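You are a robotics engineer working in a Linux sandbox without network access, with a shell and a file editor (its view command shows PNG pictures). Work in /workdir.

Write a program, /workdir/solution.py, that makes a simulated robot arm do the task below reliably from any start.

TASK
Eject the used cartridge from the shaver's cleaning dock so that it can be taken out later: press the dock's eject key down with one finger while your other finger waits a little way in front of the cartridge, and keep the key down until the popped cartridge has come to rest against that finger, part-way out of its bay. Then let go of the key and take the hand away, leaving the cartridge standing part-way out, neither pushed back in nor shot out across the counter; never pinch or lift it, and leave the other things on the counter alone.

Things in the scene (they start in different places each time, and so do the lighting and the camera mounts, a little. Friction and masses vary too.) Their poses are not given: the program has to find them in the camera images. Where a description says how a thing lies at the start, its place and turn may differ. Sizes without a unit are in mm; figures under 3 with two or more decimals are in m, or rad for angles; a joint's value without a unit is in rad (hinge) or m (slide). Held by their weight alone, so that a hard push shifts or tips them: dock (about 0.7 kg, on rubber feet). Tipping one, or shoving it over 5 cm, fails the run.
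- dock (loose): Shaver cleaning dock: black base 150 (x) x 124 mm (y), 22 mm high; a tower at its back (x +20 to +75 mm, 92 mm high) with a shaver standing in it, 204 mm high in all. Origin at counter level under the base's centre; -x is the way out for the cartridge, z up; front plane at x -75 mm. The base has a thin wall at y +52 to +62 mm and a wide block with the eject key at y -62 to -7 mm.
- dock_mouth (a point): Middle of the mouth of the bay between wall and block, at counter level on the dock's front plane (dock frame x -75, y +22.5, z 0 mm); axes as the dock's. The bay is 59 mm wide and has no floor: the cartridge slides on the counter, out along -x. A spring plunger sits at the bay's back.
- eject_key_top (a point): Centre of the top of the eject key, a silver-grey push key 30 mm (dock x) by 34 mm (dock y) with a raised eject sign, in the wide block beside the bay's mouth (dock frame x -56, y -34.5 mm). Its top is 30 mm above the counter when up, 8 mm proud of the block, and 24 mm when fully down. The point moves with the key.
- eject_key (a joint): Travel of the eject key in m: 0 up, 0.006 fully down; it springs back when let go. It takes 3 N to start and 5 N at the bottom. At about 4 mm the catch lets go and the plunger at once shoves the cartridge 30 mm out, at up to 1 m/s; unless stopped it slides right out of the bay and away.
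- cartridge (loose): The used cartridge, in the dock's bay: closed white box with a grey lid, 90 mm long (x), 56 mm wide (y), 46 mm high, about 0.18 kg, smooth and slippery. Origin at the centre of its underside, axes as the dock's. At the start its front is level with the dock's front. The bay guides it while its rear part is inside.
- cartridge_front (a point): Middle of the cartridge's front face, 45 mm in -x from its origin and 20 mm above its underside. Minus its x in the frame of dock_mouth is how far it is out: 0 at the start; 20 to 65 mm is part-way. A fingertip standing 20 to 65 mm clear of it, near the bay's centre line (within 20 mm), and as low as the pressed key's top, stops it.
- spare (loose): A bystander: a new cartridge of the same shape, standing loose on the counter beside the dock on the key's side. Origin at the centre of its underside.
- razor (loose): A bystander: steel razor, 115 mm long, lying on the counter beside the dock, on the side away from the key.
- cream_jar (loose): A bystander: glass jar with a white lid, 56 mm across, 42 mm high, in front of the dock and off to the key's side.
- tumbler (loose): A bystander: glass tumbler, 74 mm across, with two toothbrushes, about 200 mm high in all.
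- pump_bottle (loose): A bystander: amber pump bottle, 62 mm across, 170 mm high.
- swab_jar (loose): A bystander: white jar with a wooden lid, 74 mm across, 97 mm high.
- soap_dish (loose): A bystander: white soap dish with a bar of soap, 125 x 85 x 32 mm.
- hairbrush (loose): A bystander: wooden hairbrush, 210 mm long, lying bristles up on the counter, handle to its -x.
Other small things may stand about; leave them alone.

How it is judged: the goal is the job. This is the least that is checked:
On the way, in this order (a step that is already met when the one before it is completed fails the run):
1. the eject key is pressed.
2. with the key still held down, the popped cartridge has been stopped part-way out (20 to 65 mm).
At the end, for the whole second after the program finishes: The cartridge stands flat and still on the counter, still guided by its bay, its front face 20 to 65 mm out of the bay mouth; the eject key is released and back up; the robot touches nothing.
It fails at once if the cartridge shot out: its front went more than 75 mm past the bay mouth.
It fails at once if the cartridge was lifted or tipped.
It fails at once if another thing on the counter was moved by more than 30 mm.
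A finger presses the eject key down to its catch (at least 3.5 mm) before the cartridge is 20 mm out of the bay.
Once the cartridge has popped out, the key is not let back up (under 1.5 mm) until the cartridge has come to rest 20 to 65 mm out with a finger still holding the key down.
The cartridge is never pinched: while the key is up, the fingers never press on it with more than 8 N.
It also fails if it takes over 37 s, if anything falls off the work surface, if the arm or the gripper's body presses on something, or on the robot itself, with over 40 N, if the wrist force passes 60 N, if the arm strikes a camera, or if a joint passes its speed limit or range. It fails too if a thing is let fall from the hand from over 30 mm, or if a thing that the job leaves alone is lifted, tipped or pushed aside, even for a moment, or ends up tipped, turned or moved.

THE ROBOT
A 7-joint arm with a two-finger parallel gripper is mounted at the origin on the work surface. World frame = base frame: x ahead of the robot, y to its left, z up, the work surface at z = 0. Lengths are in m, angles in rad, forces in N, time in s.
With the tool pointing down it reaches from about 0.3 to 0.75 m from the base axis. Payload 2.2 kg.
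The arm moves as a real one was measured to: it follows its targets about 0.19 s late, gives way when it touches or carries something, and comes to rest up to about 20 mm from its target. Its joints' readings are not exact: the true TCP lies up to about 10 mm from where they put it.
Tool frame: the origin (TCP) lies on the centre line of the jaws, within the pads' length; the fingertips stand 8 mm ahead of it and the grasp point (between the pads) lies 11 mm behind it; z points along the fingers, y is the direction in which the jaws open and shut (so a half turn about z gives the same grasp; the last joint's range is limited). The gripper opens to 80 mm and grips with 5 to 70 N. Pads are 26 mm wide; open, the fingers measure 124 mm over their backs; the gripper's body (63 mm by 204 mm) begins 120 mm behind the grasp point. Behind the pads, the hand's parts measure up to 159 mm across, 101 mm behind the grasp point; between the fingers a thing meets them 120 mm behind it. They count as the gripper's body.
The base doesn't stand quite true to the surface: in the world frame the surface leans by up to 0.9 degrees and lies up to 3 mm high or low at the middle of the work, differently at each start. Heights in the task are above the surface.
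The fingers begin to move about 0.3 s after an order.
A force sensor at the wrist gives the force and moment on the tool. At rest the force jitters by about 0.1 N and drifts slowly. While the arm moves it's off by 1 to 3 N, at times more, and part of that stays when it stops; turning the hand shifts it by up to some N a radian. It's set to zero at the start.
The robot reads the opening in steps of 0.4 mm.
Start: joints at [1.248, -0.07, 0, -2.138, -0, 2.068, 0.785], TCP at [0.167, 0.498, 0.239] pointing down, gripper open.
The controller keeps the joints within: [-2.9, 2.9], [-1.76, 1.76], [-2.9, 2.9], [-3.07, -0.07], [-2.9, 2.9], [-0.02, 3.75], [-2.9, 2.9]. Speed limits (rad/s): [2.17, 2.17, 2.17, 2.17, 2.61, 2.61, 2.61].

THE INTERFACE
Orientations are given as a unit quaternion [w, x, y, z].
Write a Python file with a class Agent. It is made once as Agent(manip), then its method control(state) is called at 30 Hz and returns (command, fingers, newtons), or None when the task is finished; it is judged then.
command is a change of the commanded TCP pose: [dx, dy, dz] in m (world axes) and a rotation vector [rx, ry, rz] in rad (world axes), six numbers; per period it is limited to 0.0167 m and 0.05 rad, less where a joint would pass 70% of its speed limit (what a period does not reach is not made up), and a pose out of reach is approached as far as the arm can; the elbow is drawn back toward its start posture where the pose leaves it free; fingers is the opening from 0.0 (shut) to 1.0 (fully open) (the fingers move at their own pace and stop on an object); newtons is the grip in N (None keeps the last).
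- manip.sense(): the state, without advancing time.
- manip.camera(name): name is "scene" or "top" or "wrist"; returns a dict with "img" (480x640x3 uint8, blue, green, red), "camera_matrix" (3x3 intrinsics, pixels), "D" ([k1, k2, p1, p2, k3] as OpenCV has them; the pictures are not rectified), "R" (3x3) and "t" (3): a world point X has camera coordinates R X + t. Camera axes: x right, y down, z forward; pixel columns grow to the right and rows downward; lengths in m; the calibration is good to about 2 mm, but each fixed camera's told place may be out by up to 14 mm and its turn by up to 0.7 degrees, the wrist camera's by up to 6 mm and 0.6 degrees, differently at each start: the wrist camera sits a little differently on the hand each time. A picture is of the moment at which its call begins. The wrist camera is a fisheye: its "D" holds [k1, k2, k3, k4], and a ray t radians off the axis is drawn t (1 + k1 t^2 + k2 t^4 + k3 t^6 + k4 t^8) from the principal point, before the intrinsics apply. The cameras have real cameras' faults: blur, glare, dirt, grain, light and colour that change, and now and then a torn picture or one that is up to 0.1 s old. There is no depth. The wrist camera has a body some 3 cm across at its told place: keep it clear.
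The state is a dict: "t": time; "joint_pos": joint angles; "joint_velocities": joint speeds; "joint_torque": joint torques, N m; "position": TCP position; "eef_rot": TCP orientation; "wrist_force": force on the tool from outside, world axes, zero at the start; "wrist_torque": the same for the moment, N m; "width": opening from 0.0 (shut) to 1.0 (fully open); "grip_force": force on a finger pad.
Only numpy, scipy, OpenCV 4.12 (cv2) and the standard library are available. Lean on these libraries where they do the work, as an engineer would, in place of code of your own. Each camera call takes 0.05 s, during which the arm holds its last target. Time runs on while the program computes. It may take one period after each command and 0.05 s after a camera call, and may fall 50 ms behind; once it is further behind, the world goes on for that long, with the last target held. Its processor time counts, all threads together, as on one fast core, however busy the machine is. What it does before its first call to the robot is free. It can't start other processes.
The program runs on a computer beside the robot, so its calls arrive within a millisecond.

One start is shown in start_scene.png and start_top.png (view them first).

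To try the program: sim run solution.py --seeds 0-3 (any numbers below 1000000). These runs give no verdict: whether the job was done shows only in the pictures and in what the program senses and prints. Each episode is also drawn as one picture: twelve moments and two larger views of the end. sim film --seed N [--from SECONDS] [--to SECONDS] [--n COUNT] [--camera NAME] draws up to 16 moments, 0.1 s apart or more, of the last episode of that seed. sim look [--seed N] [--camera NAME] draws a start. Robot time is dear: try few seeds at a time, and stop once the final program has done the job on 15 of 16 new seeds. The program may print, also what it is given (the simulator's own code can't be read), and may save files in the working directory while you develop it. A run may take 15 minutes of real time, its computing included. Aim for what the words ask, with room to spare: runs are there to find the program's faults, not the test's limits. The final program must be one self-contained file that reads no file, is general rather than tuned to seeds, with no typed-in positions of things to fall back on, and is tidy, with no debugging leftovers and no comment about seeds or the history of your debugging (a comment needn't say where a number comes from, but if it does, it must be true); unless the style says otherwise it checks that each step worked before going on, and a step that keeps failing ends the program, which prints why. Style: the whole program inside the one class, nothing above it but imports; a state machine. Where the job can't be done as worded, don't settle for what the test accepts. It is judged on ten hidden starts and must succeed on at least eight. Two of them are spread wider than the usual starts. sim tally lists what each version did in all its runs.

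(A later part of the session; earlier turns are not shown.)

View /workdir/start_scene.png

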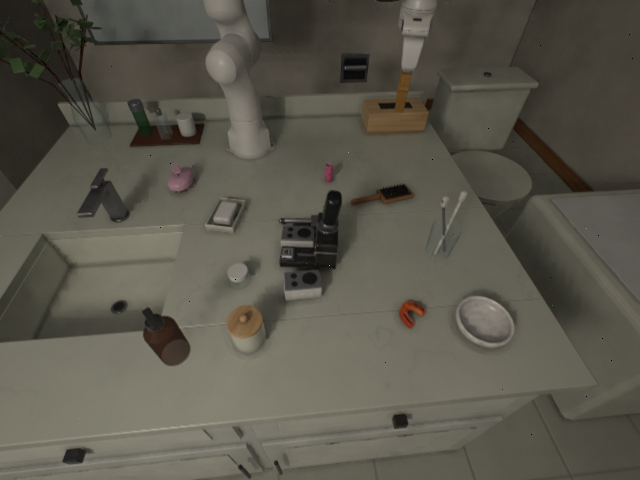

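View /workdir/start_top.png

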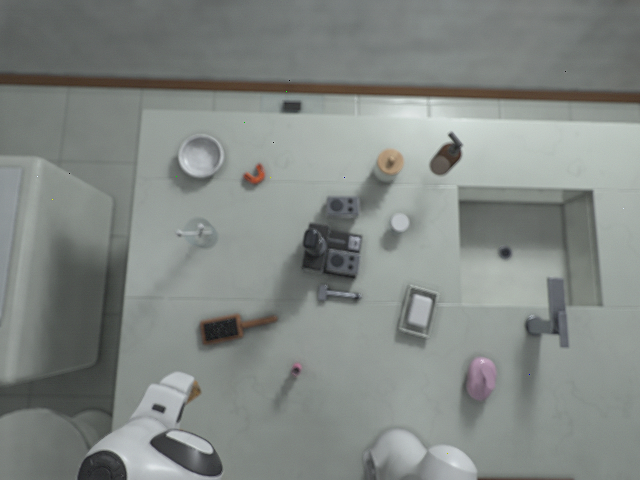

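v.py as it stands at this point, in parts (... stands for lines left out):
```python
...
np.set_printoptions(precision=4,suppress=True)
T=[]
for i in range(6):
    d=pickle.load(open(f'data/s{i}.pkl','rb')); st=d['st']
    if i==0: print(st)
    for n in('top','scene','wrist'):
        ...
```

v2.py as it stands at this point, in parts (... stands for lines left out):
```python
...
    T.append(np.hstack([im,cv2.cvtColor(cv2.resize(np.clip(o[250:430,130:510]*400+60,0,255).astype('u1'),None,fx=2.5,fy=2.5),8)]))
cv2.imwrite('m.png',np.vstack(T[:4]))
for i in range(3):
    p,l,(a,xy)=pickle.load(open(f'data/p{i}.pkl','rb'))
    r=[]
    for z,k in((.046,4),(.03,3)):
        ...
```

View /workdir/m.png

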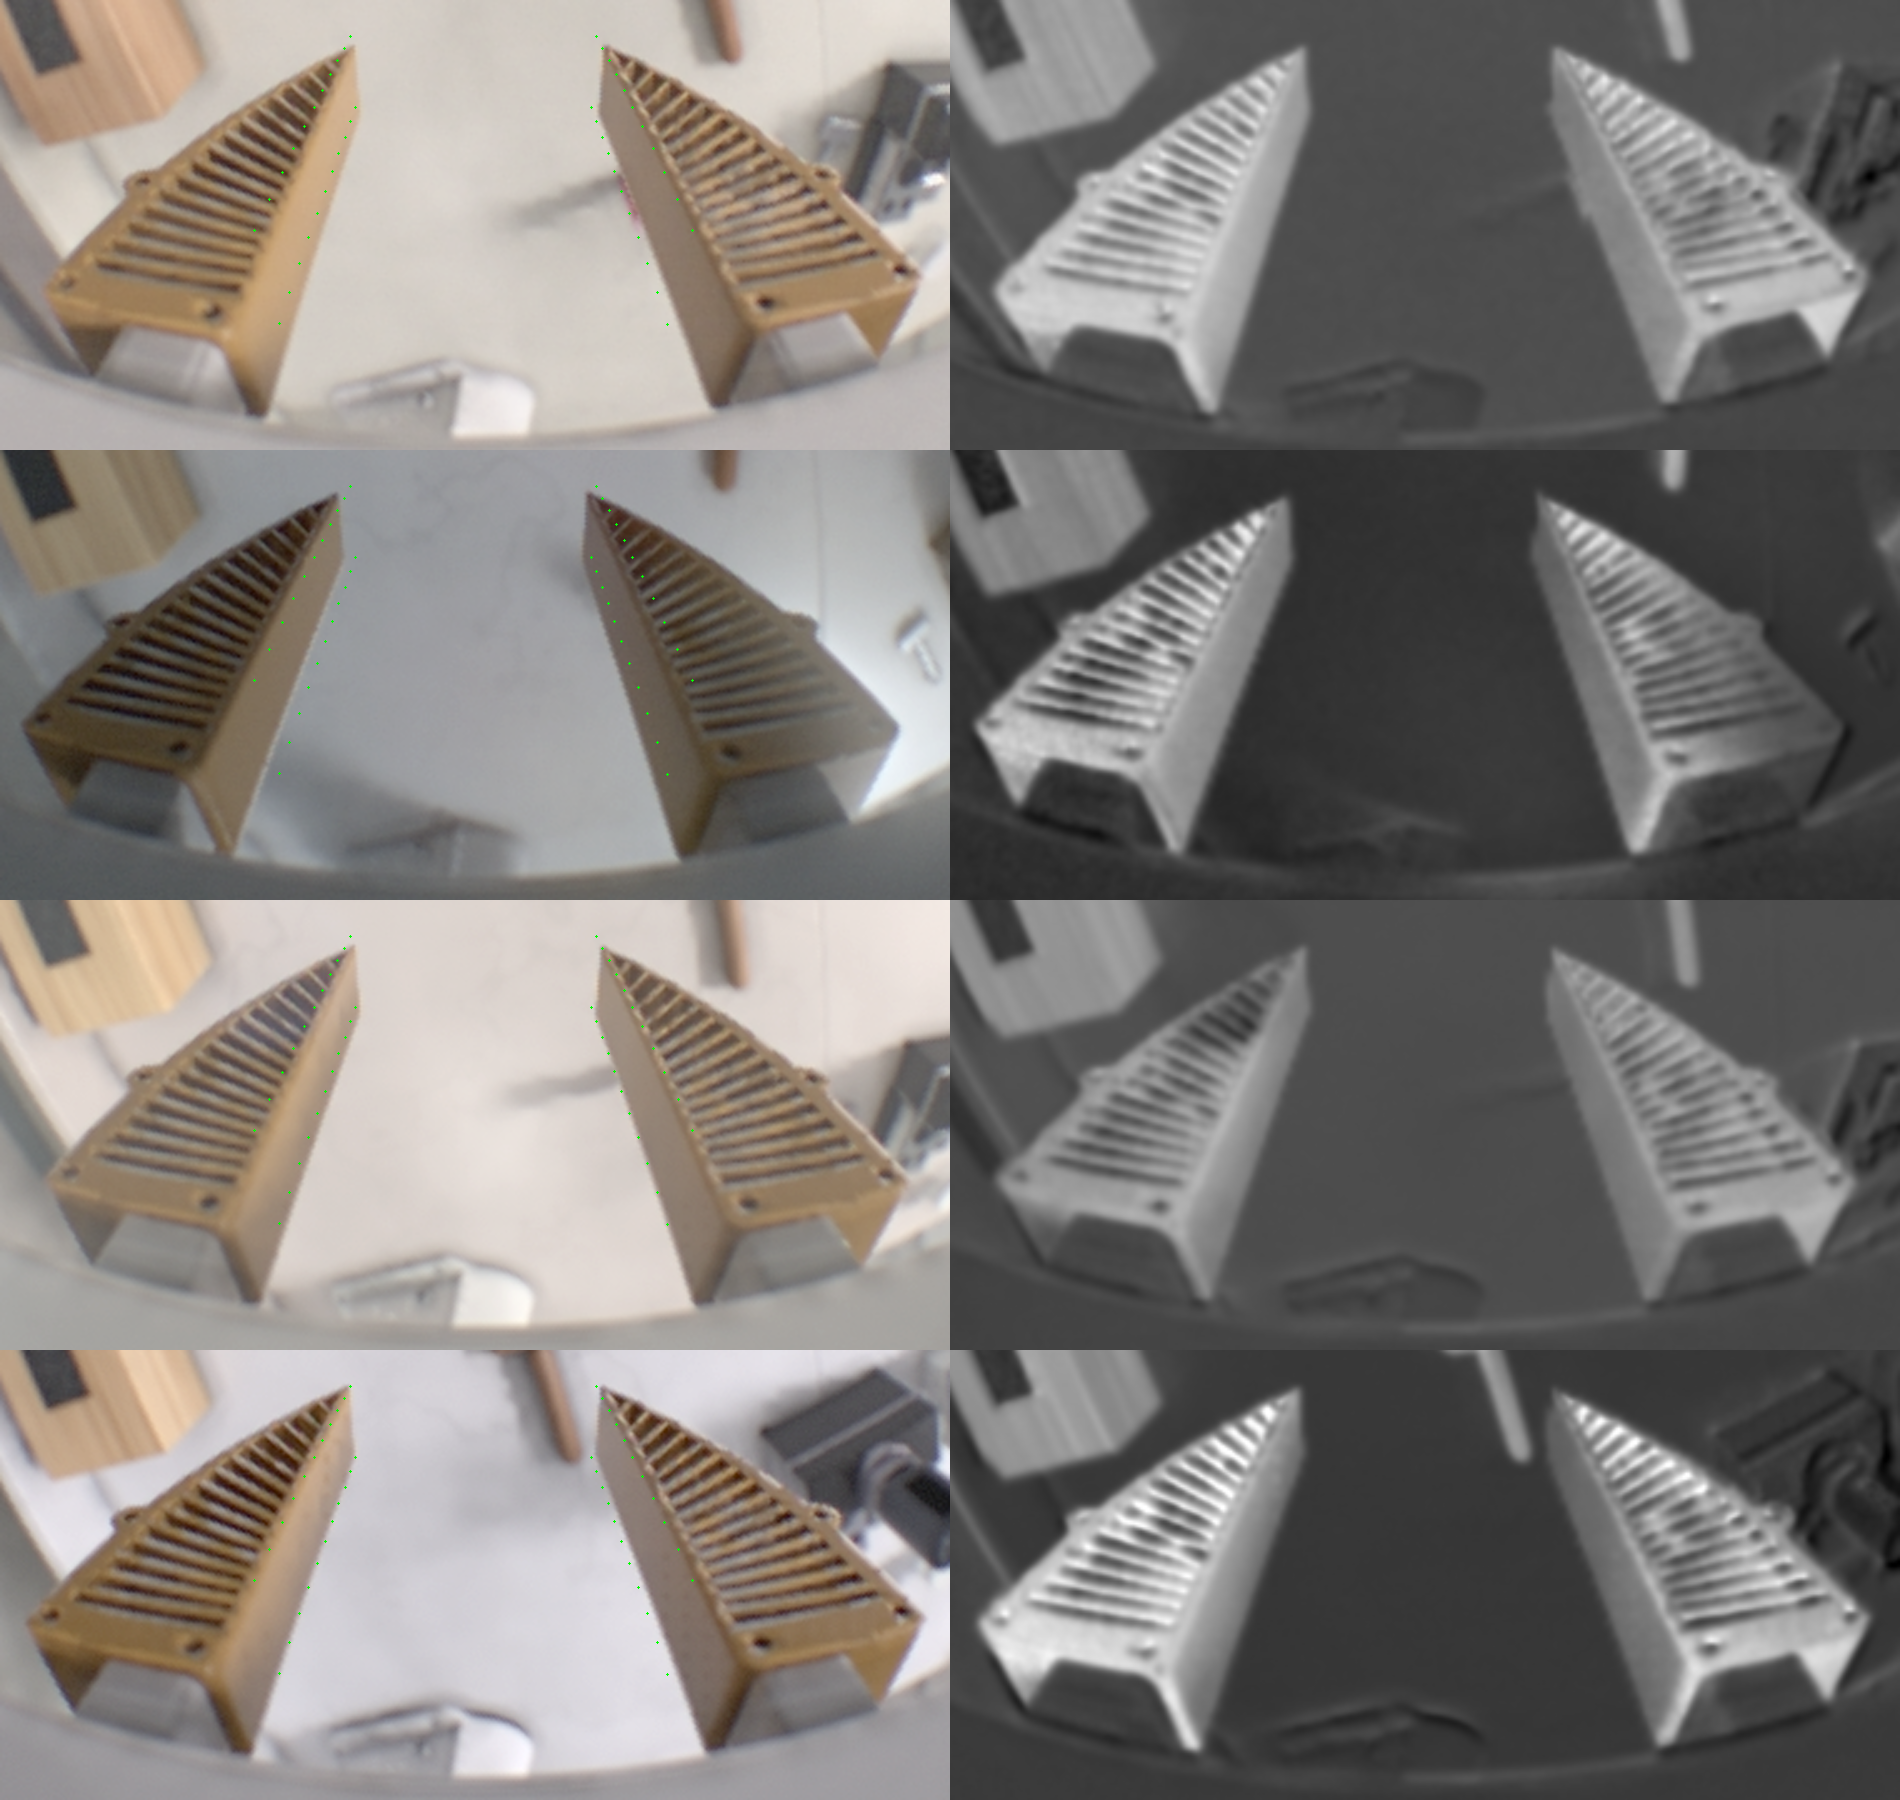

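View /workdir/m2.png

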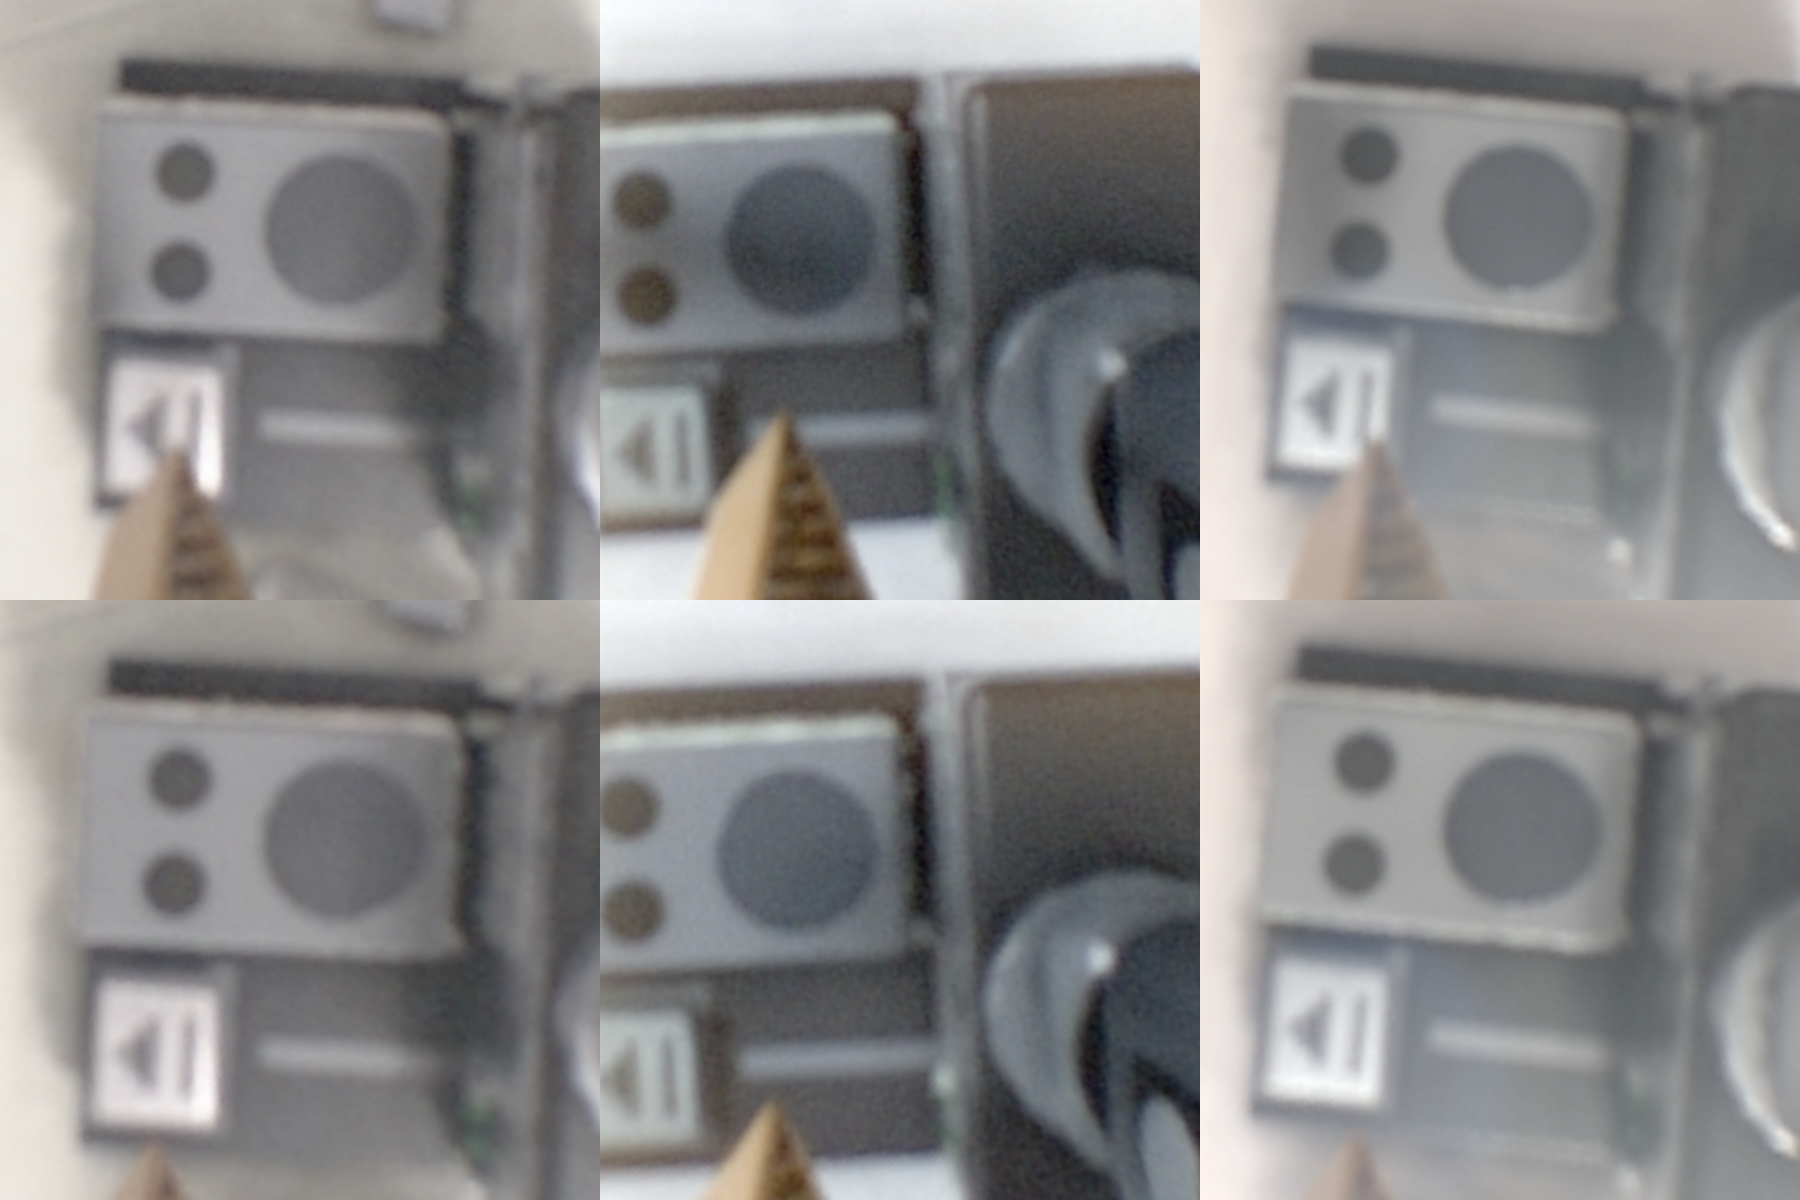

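```bash
cd /workdir; cat > solution.py <<'E'
from collections import deque

import cv2
import numpy as np
from scipy.optimize import least_squares
from scipy.spatial.transform import Rotation


class Agent:
    """Ejects the cartridge: one finger of the open hand presses the key, the other stops it.

    A state machine. Each state is a method that runs once per period while no move is under way:
    locate -> survey -> aim -> align -> press -> hold -> release -> withdraw -> inspect.
    A step that keeps failing leads to back_off, and the program ends.

    Shapes are in mm, everything else in m, rad, N and s. A pose is [x, y, z, yaw] of the dock's
    frame in the world. The cartridge's pose is that of a dock in which it would sit fully home.
    """

    PERIOD = 1 / 30
    LAG_PERIODS = 6
    MAX_TRIES = 5
    LATEST_PRESS = 24.0

    # Dock frame, mm.
    KEY = (-56.0, -34.5, 30.0)
    LID_Z = 46.0
    LID_DISCS = ((-15.0, 22.5, 18.5), (-54.5, 10.5, 7.5), (-54.5, 34.5, 7.5))  # x, y, radius
    PRESS_SPOT = (-55.0, -33.5)
    PART_WAY = (20.0, 65.0)

    # Tool frame, mm: middle of the tip of the finger that presses, with the jaws open.
    FINGERTIP = (0.0, 40.0, 8.0)
    # Heading of the tool's x axis in the dock's frame. It puts the other fingertip on the bay's
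    # centre line, just past the plunger's stroke, and the wrist camera over the cartridge.
    HAND_HEADING = np.radians(52.0)

    # Heights of the fingertips above the counter.
    TRAVEL_HEIGHT = 0.27
    VIEW_HEIGHT = 0.12
    READY_HEIGHT = 0.052

    TOUCH_FORCE = 2.0
    HOLD_FORCE = 8.5
    BUMP_FORCE = 15.0
    PRESS_SPEED = 0.014

    def __init__(self, manip):
        self.manip = manip
        self.patches = self._dock_patches()
        self.lid_edges, self.base_edges = self._dock_edges()
        self.finger_edges = self._finger_edges()
        self.finger_maps = []
        self.mount_error = np.zeros(6)

        self.now = manip.sense()
        self.goal_pos = self.sent_pos = np.array(self.now["position"])
        self.goal_rot = self.sent_rot = self._tool_rotation(self.now)
        self.past_goals = deque([(self.goal_pos, self.goal_rot)], maxlen=self.LAG_PERIODS)
        self.path = deque()
        self.trim = np.zeros(6)
        self.trimming = False
        self.free_force = np.zeros(3)
        self.forces = deque(maxlen=8)

        self.dock = None
        self.presses = 0
        self.last_out = None
        self._enter(self._locate)

    def control(self, state):
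        self.now = state
        self.forces.append(np.array(state["wrist_force"]))
        if self.state in (self._aim, self._align) and self._push() > self.BUMP_FORCE:
            self._give_up("the hand met something on its way down")
        if not self.path:
            if self.state is None:
                return None
            self.state()
        if self.path:
            self.goal_pos, self.goal_rot = self.path.popleft()
        return self._command(), 1.0, None

    # ------------------------------------------------------------------ states

    def _locate(self):
        """Find the dock roughly with a fixed camera and travel over it, above everything."""
        self._note_fingers(self._wrist_picture())
        name = ("top", "scene")[self.tries % 2]
        self.dock, score = self._search_dock(self.manip.camera(name))
        if score < 0.45:
            self._retry("the fixed cameras do not show the dock")
            return
        position, rotation = self._hand_pose(self.TRAVEL_HEIGHT)
        self._move(np.r_[self.goal_pos[:2], position[2]], self.goal_rot)
        self._move(position, rotation, speed=0.25, rest=0.5)
        self._enter(self._survey)

    def _survey(self):
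        """Confirm the dock with the wrist camera before going down beside the shaver."""
        picture = self._wrist_picture()
        self._note_fingers(picture)
        dock, score = self._search_dock(picture)
        if score < 0.5:
            self._retry("the wrist camera does not show the dock", shift=0.04)
            return
        self.dock = dock
        self.trimming = True
        self._tare()
        self._move(*self._hand_pose(self.TRAVEL_HEIGHT))
        self._move(*self._hand_pose(self.VIEW_HEIGHT), rest=0.6)
        self._enter(self._aim)

    def _aim(self):
        """Calibrate the wrist camera on the fingers, and measure the dock with the key in view."""
        self._note_fingers(self._wrist_picture())
        if not self._calibrate_mount():
            self._retry("the fingers cannot be made out in the wrist camera", shift=0.015)
        elif not self._measure_dock(reach=12):
            self._retry("the key and the cartridge cannot be made out", shift=0.015)
        else:
            self._tare()
            self._move(*self._hand_pose(self.READY_HEIGHT), speed=0.06, rest=0.7)
            self._enter(self._align)

    def _align(self):
        """Just above the key, correct the hand until both fingertips are where they belong."""
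        if not self._measure_dock(reach=5):
            self._retry("the dock was lost from view above the key")
        elif self.now["t"] > self.LATEST_PRESS:
            self._give_up("too little time is left to press the key")
        elif self._fingertip_error() > 0.002 + 0.0005 * self.tries:
            self._move(*self._hand_pose(self.READY_HEIGHT), rest=0.6)
            self._retry("the hand does not settle over the key")
        else:
            self._tare()
            self.presses += 1
            self._enter(self._press)

    def _press(self):
        """Go straight down until the force is well above what the key takes at its bottom."""
        height = self.now["position"][2] - self._hand_pose(self.KEY[2] / 1000)[0][2]
        if height < 0.004 or self._push() > self.TOUCH_FORCE:
            self.trimming = False
        if self._push() > self.HOLD_FORCE:
            self.last_out = None
            self._rest(0.6)
            self._enter(self._hold)
        elif height < -0.016 or self.now["t"] - self.entered > 6.0:
            self._give_up("the finger did not feel the key reach its bottom")
        else:
            self.goal_pos = self.goal_pos - [0, 0, self.PRESS_SPEED * self.PERIOD]

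    def _hold(self):
        """Keep the key down until two pictures in a row show the cartridge out and still."""
        out = self._cartridge_out(self._wrist_picture())
        still = None not in (out, self.last_out) and abs(out - self.last_out) < 1.0
        self.last_out = out
        if not still:
            self._rest(0.25)
            self._retry("the cartridge was not seen to come to rest")
        elif out > 5.0:
            self._enter(self._release)
        elif self.presses < 2:
            self._move(*self._hand_pose(self.VIEW_HEIGHT), rest=0.6)
            self._enter(self._aim)
        else:
            self._give_up("pressing the key does not pop the cartridge")

    def _release(self):
        """Let the key up while easing the waiting finger off the cartridge's front."""
        position = self.goal_pos + self._heading(self.dock[3]).apply([-0.008, 0, 0])
        position[2] = self._hand_pose(self.READY_HEIGHT)[0][2]
        self._move(position, self.goal_rot, speed=0.03, rest=0.3)
        self._enter(self._withdraw)

    def _withdraw(self):
        """Check that the finger is off the key, then take the hand away."""
        if self.now["position"][2] < self._hand_pose(self.KEY[2] / 1000 + 0.008)[0][2]:
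            self._rest(0.2)
            self._retry("the finger does not come off the key")
            return
        self._move(*self._hand_pose(self.VIEW_HEIGHT, back=0.012), rest=0.6)
        self._enter(self._inspect)

    def _inspect(self):
        """Check that the cartridge has stayed part-way out."""
        picture = self._wrist_picture()
        dock, seen = self._fit_pose(picture, self.base_edges, self.dock, reach=6)
        if seen:
            self.dock = dock
        out = self._cartridge_out(picture)
        if out is None:
            self._retry("the cartridge cannot be made out after the release", shift=0.015)
        elif not self.PART_WAY[0] < out < self.PART_WAY[1]:
            self._retry(f"the cartridge stands {out:.0f} mm out, which is not part-way")
        else:
            print(f"Done: the cartridge stands {out:.1f} mm out of its bay.")
            self._enter(None)

    def _back_off(self):
        """Go straight up, clear of everything, and end."""
        self._move(np.r_[self.goal_pos[:2], self.TRAVEL_HEIGHT], self.goal_rot, rest=0.3)
        self._enter(None)

    # ------------------------------------------------------------- transitions

    def _enter(self, state):
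        self.state, self.entered, self.tries = state, self.now["t"], 0

    def _retry(self, reason, shift=0.0):
        """Count a failed try. A sideways shift gets the next view past glare or dirt."""
        self.tries += 1
        if self.tries > self.MAX_TRIES:
            self._give_up(reason)
        elif shift:
            step = self._heading(self.dock[3] + (self.tries + 1) * np.pi / 2).apply([shift, 0, 0])
            self._move(self.goal_pos + step, self.goal_rot, rest=0.5)

    def _give_up(self, reason):
        print(f"Giving up: {reason}.")
        self.path.clear()
        self.trimming = False
        self._enter(self._back_off)

    # ------------------------------------------------------------------ motion

    @staticmethod
    def _heading(yaw):
        return Rotation.from_euler("z", yaw)

    @staticmethod
    def _tool_rotation(state):
        return Rotation.from_quat(np.roll(state["eef_rot"], -1))

    def _to_world(self, pose, points_mm):
        return self._heading(pose[3]).apply(np.divide(points_mm, 1000)) + pose[:3]

    def _hand_pose(self, height, back=0.0):
        """TCP pose with the pressing fingertip at this height over the key, or `back` before it."""
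        rotation = Rotation.from_euler("xz", [np.pi, self.dock[3] + self.HAND_HEADING])
        x, y = self.PRESS_SPOT
        tip = self._to_world(self.dock, [x - 1000 * back, y, 1000 * height])
        return tip - rotation.apply(self.FINGERTIP) / 1000, rotation

    def _fingertip_error(self):
        """The larger of the two fingertips' level distances from their places."""
        position, rotation = self._hand_pose(self.READY_HEIGHT)
        tips = np.multiply(self.FINGERTIP, [[1, 1, 1], [1, -1, 1]]) / 1000
        actual = self.now["position"] + self._tool_rotation(self.now).apply(tips)
        return np.linalg.norm((position + rotation.apply(tips) - actual)[:, :2], axis=1).max()

    def _path_end(self):
        return self.path[-1] if self.path else (self.goal_pos, self.goal_rot)

    def _move(self, position, rotation, speed=0.12, rest=0.0):
        """Queue a smooth straight move, turning the way that keeps the last joint in range."""
        start_pos, start_rot = self._path_end()
        turn = (rotation * start_rot.inv()).as_rotvec()[2]
        if abs(turn) > 0.1:
            swing = np.arctan2(position[1], position[0]) - np.arctan2(start_pos[1], start_pos[0])
            last_joint = self.now["joint_pos"][6] + swing - turn
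            turn += 2 * np.pi * np.round(last_joint / (2 * np.pi))
            turn_time = max(abs(turn), abs(swing - turn)) / 0.85
        else:
            turn_time = 0.0
        seconds = max(0.4, np.linalg.norm(position - start_pos) / speed, turn_time)
        for u in np.linspace(0, 1, int(seconds / self.PERIOD) + 1)[1:]:
            share = u * u * (3 - 2 * u)
            self.path.append((start_pos + share * (position - start_pos),
                              self._heading(share * turn) * start_rot))
        self._rest(rest)

    def _rest(self, seconds):
        self.path.extend([self._path_end()] * round(seconds / self.PERIOD))

    def _command(self):
        """The step to the goal plus a trim, which integrates away the arm's offset in free air."""
        if self.trimming:
            position, rotation = self.past_goals[0]
            error = np.r_[position - self.now["position"],
                          (rotation * self._tool_rotation(self.now).inv()).as_rotvec()]
            limit = np.repeat([0.025, 0.06], 3)
            self.trim = np.clip(self.trim + 1.5 * self.PERIOD * error, -limit, limit)
        self.past_goals.append((self.goal_pos, self.goal_rot))
        position = self.goal_pos + self.trim[:3]
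        rotation = Rotation.from_rotvec(self.trim[3:]) * self.goal_rot
        step = np.r_[position - self.sent_pos, (rotation * self.sent_rot.inv()).as_rotvec()]
        self.sent_pos, self.sent_rot = position, rotation
        return step

    def _tare(self):
        self.free_force = np.mean(self.forces, axis=0)

    def _push(self):
        """Upward force on the hand since the tare, without brief spikes."""
        return np.median(np.array(self.forces)[-5:, 2]) - self.free_force[2]

    # ------------------------------------------------------------------ shapes

    CELL = 3.0  # mm per pixel of the level maps in which the dock is searched for

    def _dock_patches(self):
        """Parts of a sketch of the dock from above, as (height, corner cell, brightness)."""
        half = 32
        x, y = self.CELL * np.mgrid[-half:half + 1, -half:half + 1]
        sketch = np.ones(x.shape, np.float32)
        boxes = ((0, 0, 75, 62, 0.25), (-30, 22.5, 45, 28, 0.6),  # base, lid
                 (*self.KEY[:2], 15, 17, 0.9), (*self.KEY[:2], 7, 8, 0.65),  # key, its sign
                 (-10, -34.5, 21, 2.5, 0.45))  # stripe behind the key
        for cx, cy, half_x, half_y, grey in boxes:
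            sketch[(abs(x - cx) < half_x) & (abs(y - cy) < half_y)] = grey
        for cx, cy, radius in self.LID_DISCS:
            sketch[np.hypot(x - cx, y - cy) < radius] = 0.35
        sketch = cv2.GaussianBlur(sketch, (0, 0), 0.8)
        patches = []
        for height, bounds in ((self.LID_Z, (-72, -3, 12, 48)),  # lid
                               (28.0, (-78, -60, 12, -12)),  # block with the key
                               (30.0, (-87, -72, 30, 72))):  # whole front, with some counter
            x0, y0, x1, y1 = np.round(np.divide(bounds, self.CELL)).astype(int)
            patches.append((height, (x0, y0),
                            sketch[half + x0:half + x1 + 1, half + y0:half + y1 + 1]))
        return patches

    @staticmethod
    def _edges_along(corners, spacing=2.5):
        """Short directed edges along a polyline, as pairs of points."""
        edges = []
        for a, b in zip(np.array(corners[:-1], float), np.array(corners[1:], float)):
            length = np.linalg.norm(b - a)
            count = max(1, round(length / spacing))
            for share in (np.arange(count) + 0.5) / count:
                edges.append([a + share * (b - a), a + (share + 0.5 / length) * (b - a)])
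        return np.array(edges)

    def _dock_edges(self):
        """Edges of the cartridge's lid and of the dock's base; each has its darker side left."""
        lid = []
        for cx, cy, radius in self.LID_DISCS:
            angles = np.linspace(0, 2 * np.pi, round(3 * radius))
            lid.append(self._edges_along(
                [(cx + radius * np.cos(a), cy + radius * np.sin(a), self.LID_Z) for a in angles]))
        key = np.add(self.KEY, [(-15, -17, 0), (-15, 17, 0), (15, 17, 0), (15, -17, 0),
                                (-15, -17, 0)])
        stripe = [(5, -37, 22), (-31, -37, 22), (-31, -32, 22), (5, -32, 22)]
        wall = [(0, 62, 22), (-75, 62, 22), (-75, 54, 22)]
        return np.vstack(lid), np.vstack([self._edges_along(key), self._edges_along(stripe, 4),
                                          self._edges_along(wall, 4)])

    def _finger_edges(self):
        """Outlines of the open fingers as the wrist camera sees them, in the tool frame."""
        outline = np.array([(12.0, 63.0, -62), (11.0, 53.0, -27), (10.0, 41.0, 8),
                            (10.0, 40, 8), (-10.0, 40, 8), (-12.0, 40, -62)])
        return np.vstack([self._edges_along(outline[::-1]),
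                          self._edges_along(outline * [1, -1, 1])])

    # ------------------------------------------------------------------ vision

    def _wrist_picture(self):
        """A wrist picture, its pose corrected for the error of the camera's mount."""
        state = self.manip.sense()
        picture = dict(self.manip.camera("wrist"), fisheye=True)
        picture["in_tool"] = dict(picture, R=picture["R"] @ self._tool_rotation(state).as_matrix(),
                                  t=picture["R"] @ state["position"] + picture["t"])
        return self._remounted(picture, self.mount_error)

    @staticmethod
    def _remounted(camera, error):
        turn = Rotation.from_rotvec(error[3:]).as_matrix()
        return dict(camera, R=turn @ camera["R"], t=turn @ camera["t"] + error[:3])

    @staticmethod
    def _project(camera, points):
        seen = points @ camera["R"].T + camera["t"]
        rays = seen[:, :2] / np.maximum(seen[:, 2:], 1e-3)
        matrix, distortion = camera["camera_matrix"], np.array(camera["D"], float)
        if camera.get("fisheye"):
            return cv2.fisheye.distortPoints(rays[None], matrix, distortion)[0]
        return cv2.projectPoints(seen, np.zeros(3), np.zeros(3), matrix, distortion)[0][:, 0]

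    @staticmethod
    def _grey(picture):
        return cv2.cvtColor(picture["img"].astype(np.float32), cv2.COLOR_BGR2GRAY)

    @staticmethod
    def _sample(image, pixels):
        return cv2.remap(image, pixels.astype(np.float32), None, cv2.INTER_LINEAR,
                         borderMode=cv2.BORDER_REPLICATE)

    def _level_map(self, picture, pose, x, y, height):
        """The picture laid onto a level grid (mm) in the frame of a pose."""
        points = self._to_world(pose, np.c_[x.ravel(), y.ravel(), np.full(x.size, height)])
        pixels = self._project(picture, points).reshape(*x.shape, 2)
        return self._sample(cv2.GaussianBlur(self._grey(picture), (0, 0), 0.7), pixels)

    def _search_dock(self, picture):
        """Best match of the sketch at any turn in the arm's reach ahead of it: (pose, score)."""
        half, rim = 150, 32
        centre = np.array([0.525, 0.1, 0, 0])
        x, y = self.CELL * np.mgrid[-half:half + 1, -half:half + 1]
        maps = [self._level_map(picture, centre, x, y, height) for height, _, _ in self.patches]
        size = 2 * (half - rim) + 1
        best_pose, best_score = None, -np.inf
        for degrees in range(0, 360, 6):
            turn = cv2.getRotationMatrix2D((half, half), -degrees, 1)
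            scores = 0
            for level, (_, (i, j), patch) in zip(maps, self.patches):
                turned = cv2.warpAffine(level, turn, level.shape, borderMode=cv2.BORDER_REPLICATE)
                match = cv2.matchTemplate(turned, patch, cv2.TM_CCOEFF_NORMED)
                scores = scores + match[rim + i:, rim + j:][:size, :size] / len(maps)
            _, score, _, (j, i) = cv2.minMaxLoc(scores)
            if score > best_score:
                frame = np.r_[centre[:3], np.radians(degrees)]
                offset = self.CELL * np.array([i + rim - half, j + rim - half, 0])
                best_pose, best_score = np.r_[self._to_world(frame, offset), frame[3]], score
        return best_pose, best_score

    def _fit_edges(self, image, project, start, spread, reach):
        """Fit parameters so that the projected edges lie on the image's: (parameters, support).

        `spread` is how far each parameter is expected to stray, `reach` how many pixels to either
        side an edge is first looked for, and `support` the share of the edges that were found.
        """
        params = np.array(start, float)
        for radius in (reach, max(3, reach // 2), 3, 3):
            ends = project(params).reshape(-1, 2, 2)
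            along = ends[:, 1] - ends[:, 0]
            normals = along[:, ::-1] * [-1, 1] / np.linalg.norm(along, axis=1, keepdims=True)
            steps = np.arange(-radius, radius + 0.1, 0.25)
            line = ends[:, :1] + steps[:, None] * normals[:, None]
            rise = (self._sample(image, line + 0.75 * normals[:, None])
                    - self._sample(image, line - 0.75 * normals[:, None]))
            found = ends[:, 0] + steps[rise.argmax(axis=1), None] * normals
            strength = rise.max(axis=1)
            weights = np.clip(strength / max(np.median(strength), 1e-6), 0, 1)

            def misses(p):
                return np.sum((project(p)[::2] - found) * normals, axis=1)

            params = least_squares(lambda p: np.r_[weights * misses(p), (p - start) / spread],
                                   params, x_scale=spread, loss="cauchy", f_scale=radius / 5,
                                   max_nfev=15).x
        return params, np.mean((abs(misses(params)) < 1.0) & (weights > 0.25))

    def _fit_pose(self, picture, edges, start, reach, height_spread=0.01):
        """Refine the pose of a set of edges in a wrist picture: (pose, whether they were seen)."""
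        image = np.log(cv2.GaussianBlur(self._grey(picture), (0, 0), 0.8) + 10)
        points = edges.reshape(-1, 3)
        pose, support = self._fit_edges(
            image, lambda p: self._project(picture, self._to_world(p, points)),
            start, np.array([0.01, 0.01, height_spread, 0.1]), reach)
        return pose, support > 0.6

    def _measure_dock(self, reach):
        edges = np.vstack([self.lid_edges, self.base_edges])
        picture = self._wrist_picture()
        start, _ = self._search_lid(picture, (-21, 21), 21)
        pose, seen = self._fit_pose(picture, edges, start, reach=4)
        if seen:
            self.dock = pose
        return seen

    def _search_lid(self, picture, along, across):
        """Best match of the lid within these shifts (mm) from its home: (pose, score)."""
        height, corner, patch = self.patches[0]
        low = np.round(np.array([along[0], -across]) / self.CELL).astype(int)
        high = np.round(np.array([along[1], across]) / self.CELL).astype(int)
        (x0, y0), (x1, y1) = low + corner, high + corner + patch.shape
        level = self._level_map(picture, self.dock, *self.CELL * np.mgrid[x0:x1, y0:y1], height)
        _, score, _, (j, i) = cv2.minMaxLoc(cv2.matchTemplate(level, patch, cv2.TM_CCOEFF_NORMED))
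        shift = np.r_[self.CELL * (low + [i, j]), 0]
        return np.r_[self._to_world(self.dock, shift), self.dock[3]], score

    def _cartridge_out(self, picture):
        """How many mm the cartridge stands out of its bay, or None if it is not seen."""
        start, score = self._search_lid(picture, (-90, 9), 9)
        pose, seen = self._fit_pose(picture, self.lid_edges, start, reach=4, height_spread=0.001)
        if score < 0.4 or not seen:
            return None
        return -1000 * self._heading(-self.dock[3]).apply(pose[:3] - self.dock[:3])[0]

    def _note_fingers(self, picture):
        """Keep a map of how orange the picture is. In their mean the background fades."""
        blue, _, red = cv2.split(cv2.GaussianBlur(picture["img"].astype(np.float32), (0, 0), 1.0))
        self.finger_maps.append((red - blue) / (red + blue + 10))
        if len(self.finger_maps) == 1:
            self.mount = picture["in_tool"]

    def _calibrate_mount(self):
        points = self.finger_edges.reshape(-1, 3) / 1000
        error, support = self._fit_edges(
            np.mean(self.finger_maps, axis=0),
            lambda e: self._project(self._remounted(self.mount, e), points),
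            np.zeros(6), np.repeat([0.004, 0.004], 3), reach=14)
        if support > 0.5:
            self.mount_error = error
        return support > 0.5
E
cat > off.py <<'E'
import pickle,numpy as np,cv2,time
from solution import Agent
np.set_printoptions(precision=4,suppress=True,linewidth=160)
class M:
    def sense(s): return s.st
    def camera(s,n): return s.c
class A(Agent):
    verbose=True
    def _fit_edges(s,image,project,*a,**k):
        p,q=super()._fit_edges(image,project,*a,**k); s.last=(image,project(p),q); return p,q
def draw(a,img,box,f):
    x0,y0,x1,y1=box; im=img[y0:y1,x0:x1]; im=cv2.resize((255*(im/im.max())**.7).astype('u1'),None,fx=f,fy=f,interpolation=cv2.INTER_CUBIC)
    for u in a.last[1][::2]: cv2.circle(im,tuple(((u-[x0,y0]+.5)*f).astype(int)),1,(0,255,0),-1)
    return im
if __name__=='__main__':
  T=[]
  for i in range(6):
    d=pickle.load(open(f'data/s{i}.pkl','rb')); m=M(); m.st=d['st']; m.c=d['wrist']; a=A(m)
    t=time.process_time(); print(i,a._search_dock(d['top']),a._search_dock(d['scene']),time.process_time()-t)
    a._note_fingers(a._wrist_picture()); a._calibrate_mount(); print('   ',a.mount_error*1000,a.last[2]); T.append(draw(a,m.c['img'],(170,250,470,380),3))
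  cv2.imwrite('m.png',np.hstack([np.vstack(T[:3]),np.vstack(T[3:])]))
  U=[]
  for i in range(3):
    p=pickle.load(open(f'data/p{i}.pkl','rb'))[0]; m=M(); m.st=p[0][0]; a=A(m)
    for k in(0,1,3): m.st,m.c,_=p[k]; a._note_fingers(a._wrist_picture())
    m.st,m.c,_=p[1]; a.dock,sc=a._search_dock(a._wrist_picture()); print(a.dock,sc)
    a._calibrate_mount(); print(a.mount_error*1000,a.last[2]); r=[]
    for k in(2,3,4):
        m.st,m.c,_=p[k]; print('  ',a._measure_dock(5),a.dock,a.last[2]); r.append(draw(a,m.c['img'],(250,130,450,320),3))
    U.append(np.hstack(r))
  cv2.imwrite('m2.png',np.vstack(U))
E
python3 off.py
```

View /workdir/m.png

View /workdir/m2.png

```text
0 (array([ 0.663 , -0.233 ,  0.    ,  3.1416]), 0.7001622915267944) (array([0.5378, 0.1684, 0.    , 1.2566]), 0.6294440031051636) 1.740378337
    [  2.4541 -12.7677  15.6295 -65.697   -0.7161   0.8003] 0.6865671641791045
1 (array([0.6014, 0.2161, 0.    , 1.9897]), 0.8307626247406006) (array([0.63  , 0.196 , 0.    , 1.9897]), 0.7398855686187744) 1.7208663429999995
    [ -4.1928 -13.6102  12.5563 -67.8629  -0.569  -10.0976] 0.7686567164179104
2 (array([0.5448, 0.1125, 0.    , 1.2566]), 0.7998574376106262) (array([0.5372, 0.1181, 0.    , 1.2566]), 0.689996063709259) 1.516242998
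    [  1.7685 -11.4047  18.7875 -58.569    0.2458   8.2538] 0.746268656716418
3 (array([0.4165, 0.2424, 0.    , 1.6755]), 0.8198080062866211) (array([0.4308, 0.25  , 0.    , 1.6755]), 0.6588063836097717) 1.3882103890000002
    [  0.8212 -13.8583  11.9461 -55.1906  -0.1981   2.4714] 0.7238805970149254
4 (array([0.6398, 0.1037, 0.    , 1.2566]), 0.7696912884712219) (array([0.6379, 0.098 , 0.    , 1.2566]), 0.6964010000228882) 1.513183584
    [  0.7784 -16.7481  18.6605 -55.5605  -0.292    0.3018] 0.7611940298507462
5 (array([0.5804, 0.1967, 0.    , 1.4661]), 0.8247405886650085) (array([0.5858, 0.1901, 0.    , 1.4661]), 0.7504657506942749) 1.6409551009999994
    [  2.0579 -16.5441  14.3028 -41.0324  -0.8947   1.1644] 0.6865671641791045
[0.5091 0.1966 0.     1.2566] 0.7516435384750366
[  2.4914 -12.916   15.8677 -66.6616  -0.9523  -0.8247] 0.746268656716418
   True [0.5021 0.2053 0.0188 1.1952] 0.8042328042328042
   True [0.5038 0.2032 0.0193 1.194 ] 0.7936507936507936
   True [0.5055 0.2016 0.0183 1.1937] 0.7195767195767195
[0.6242 0.1869 0.     1.9897] 0.8323321342468262
[ -3.9674 -12.6443  13.2319 -61.1554  -0.0093  -6.3321] 0.7686567164179104
   True [0.6146 0.1948 0.0121 2.0134] 0.8412698412698413
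   True [0.6168 0.1947 0.0133 2.0147] 0.7936507936507936
   True [0.6191 0.1944 0.0125 2.0164] 0.6772486772486772
[0.544  0.1001 0.     1.2566] 0.7947352528572083
[  1.0396 -11.7906  18.4686 -60.9212   0.8817  -0.1437] 0.7164179104477612
   True [0.5367 0.1111 0.0146 1.2494] 0.8994708994708994
   True [0.5382 0.1091 0.0149 1.2492] 0.8412698412698413
   True [0.5395 0.1075 0.0147 1.2528] 0.7619047619047619
```

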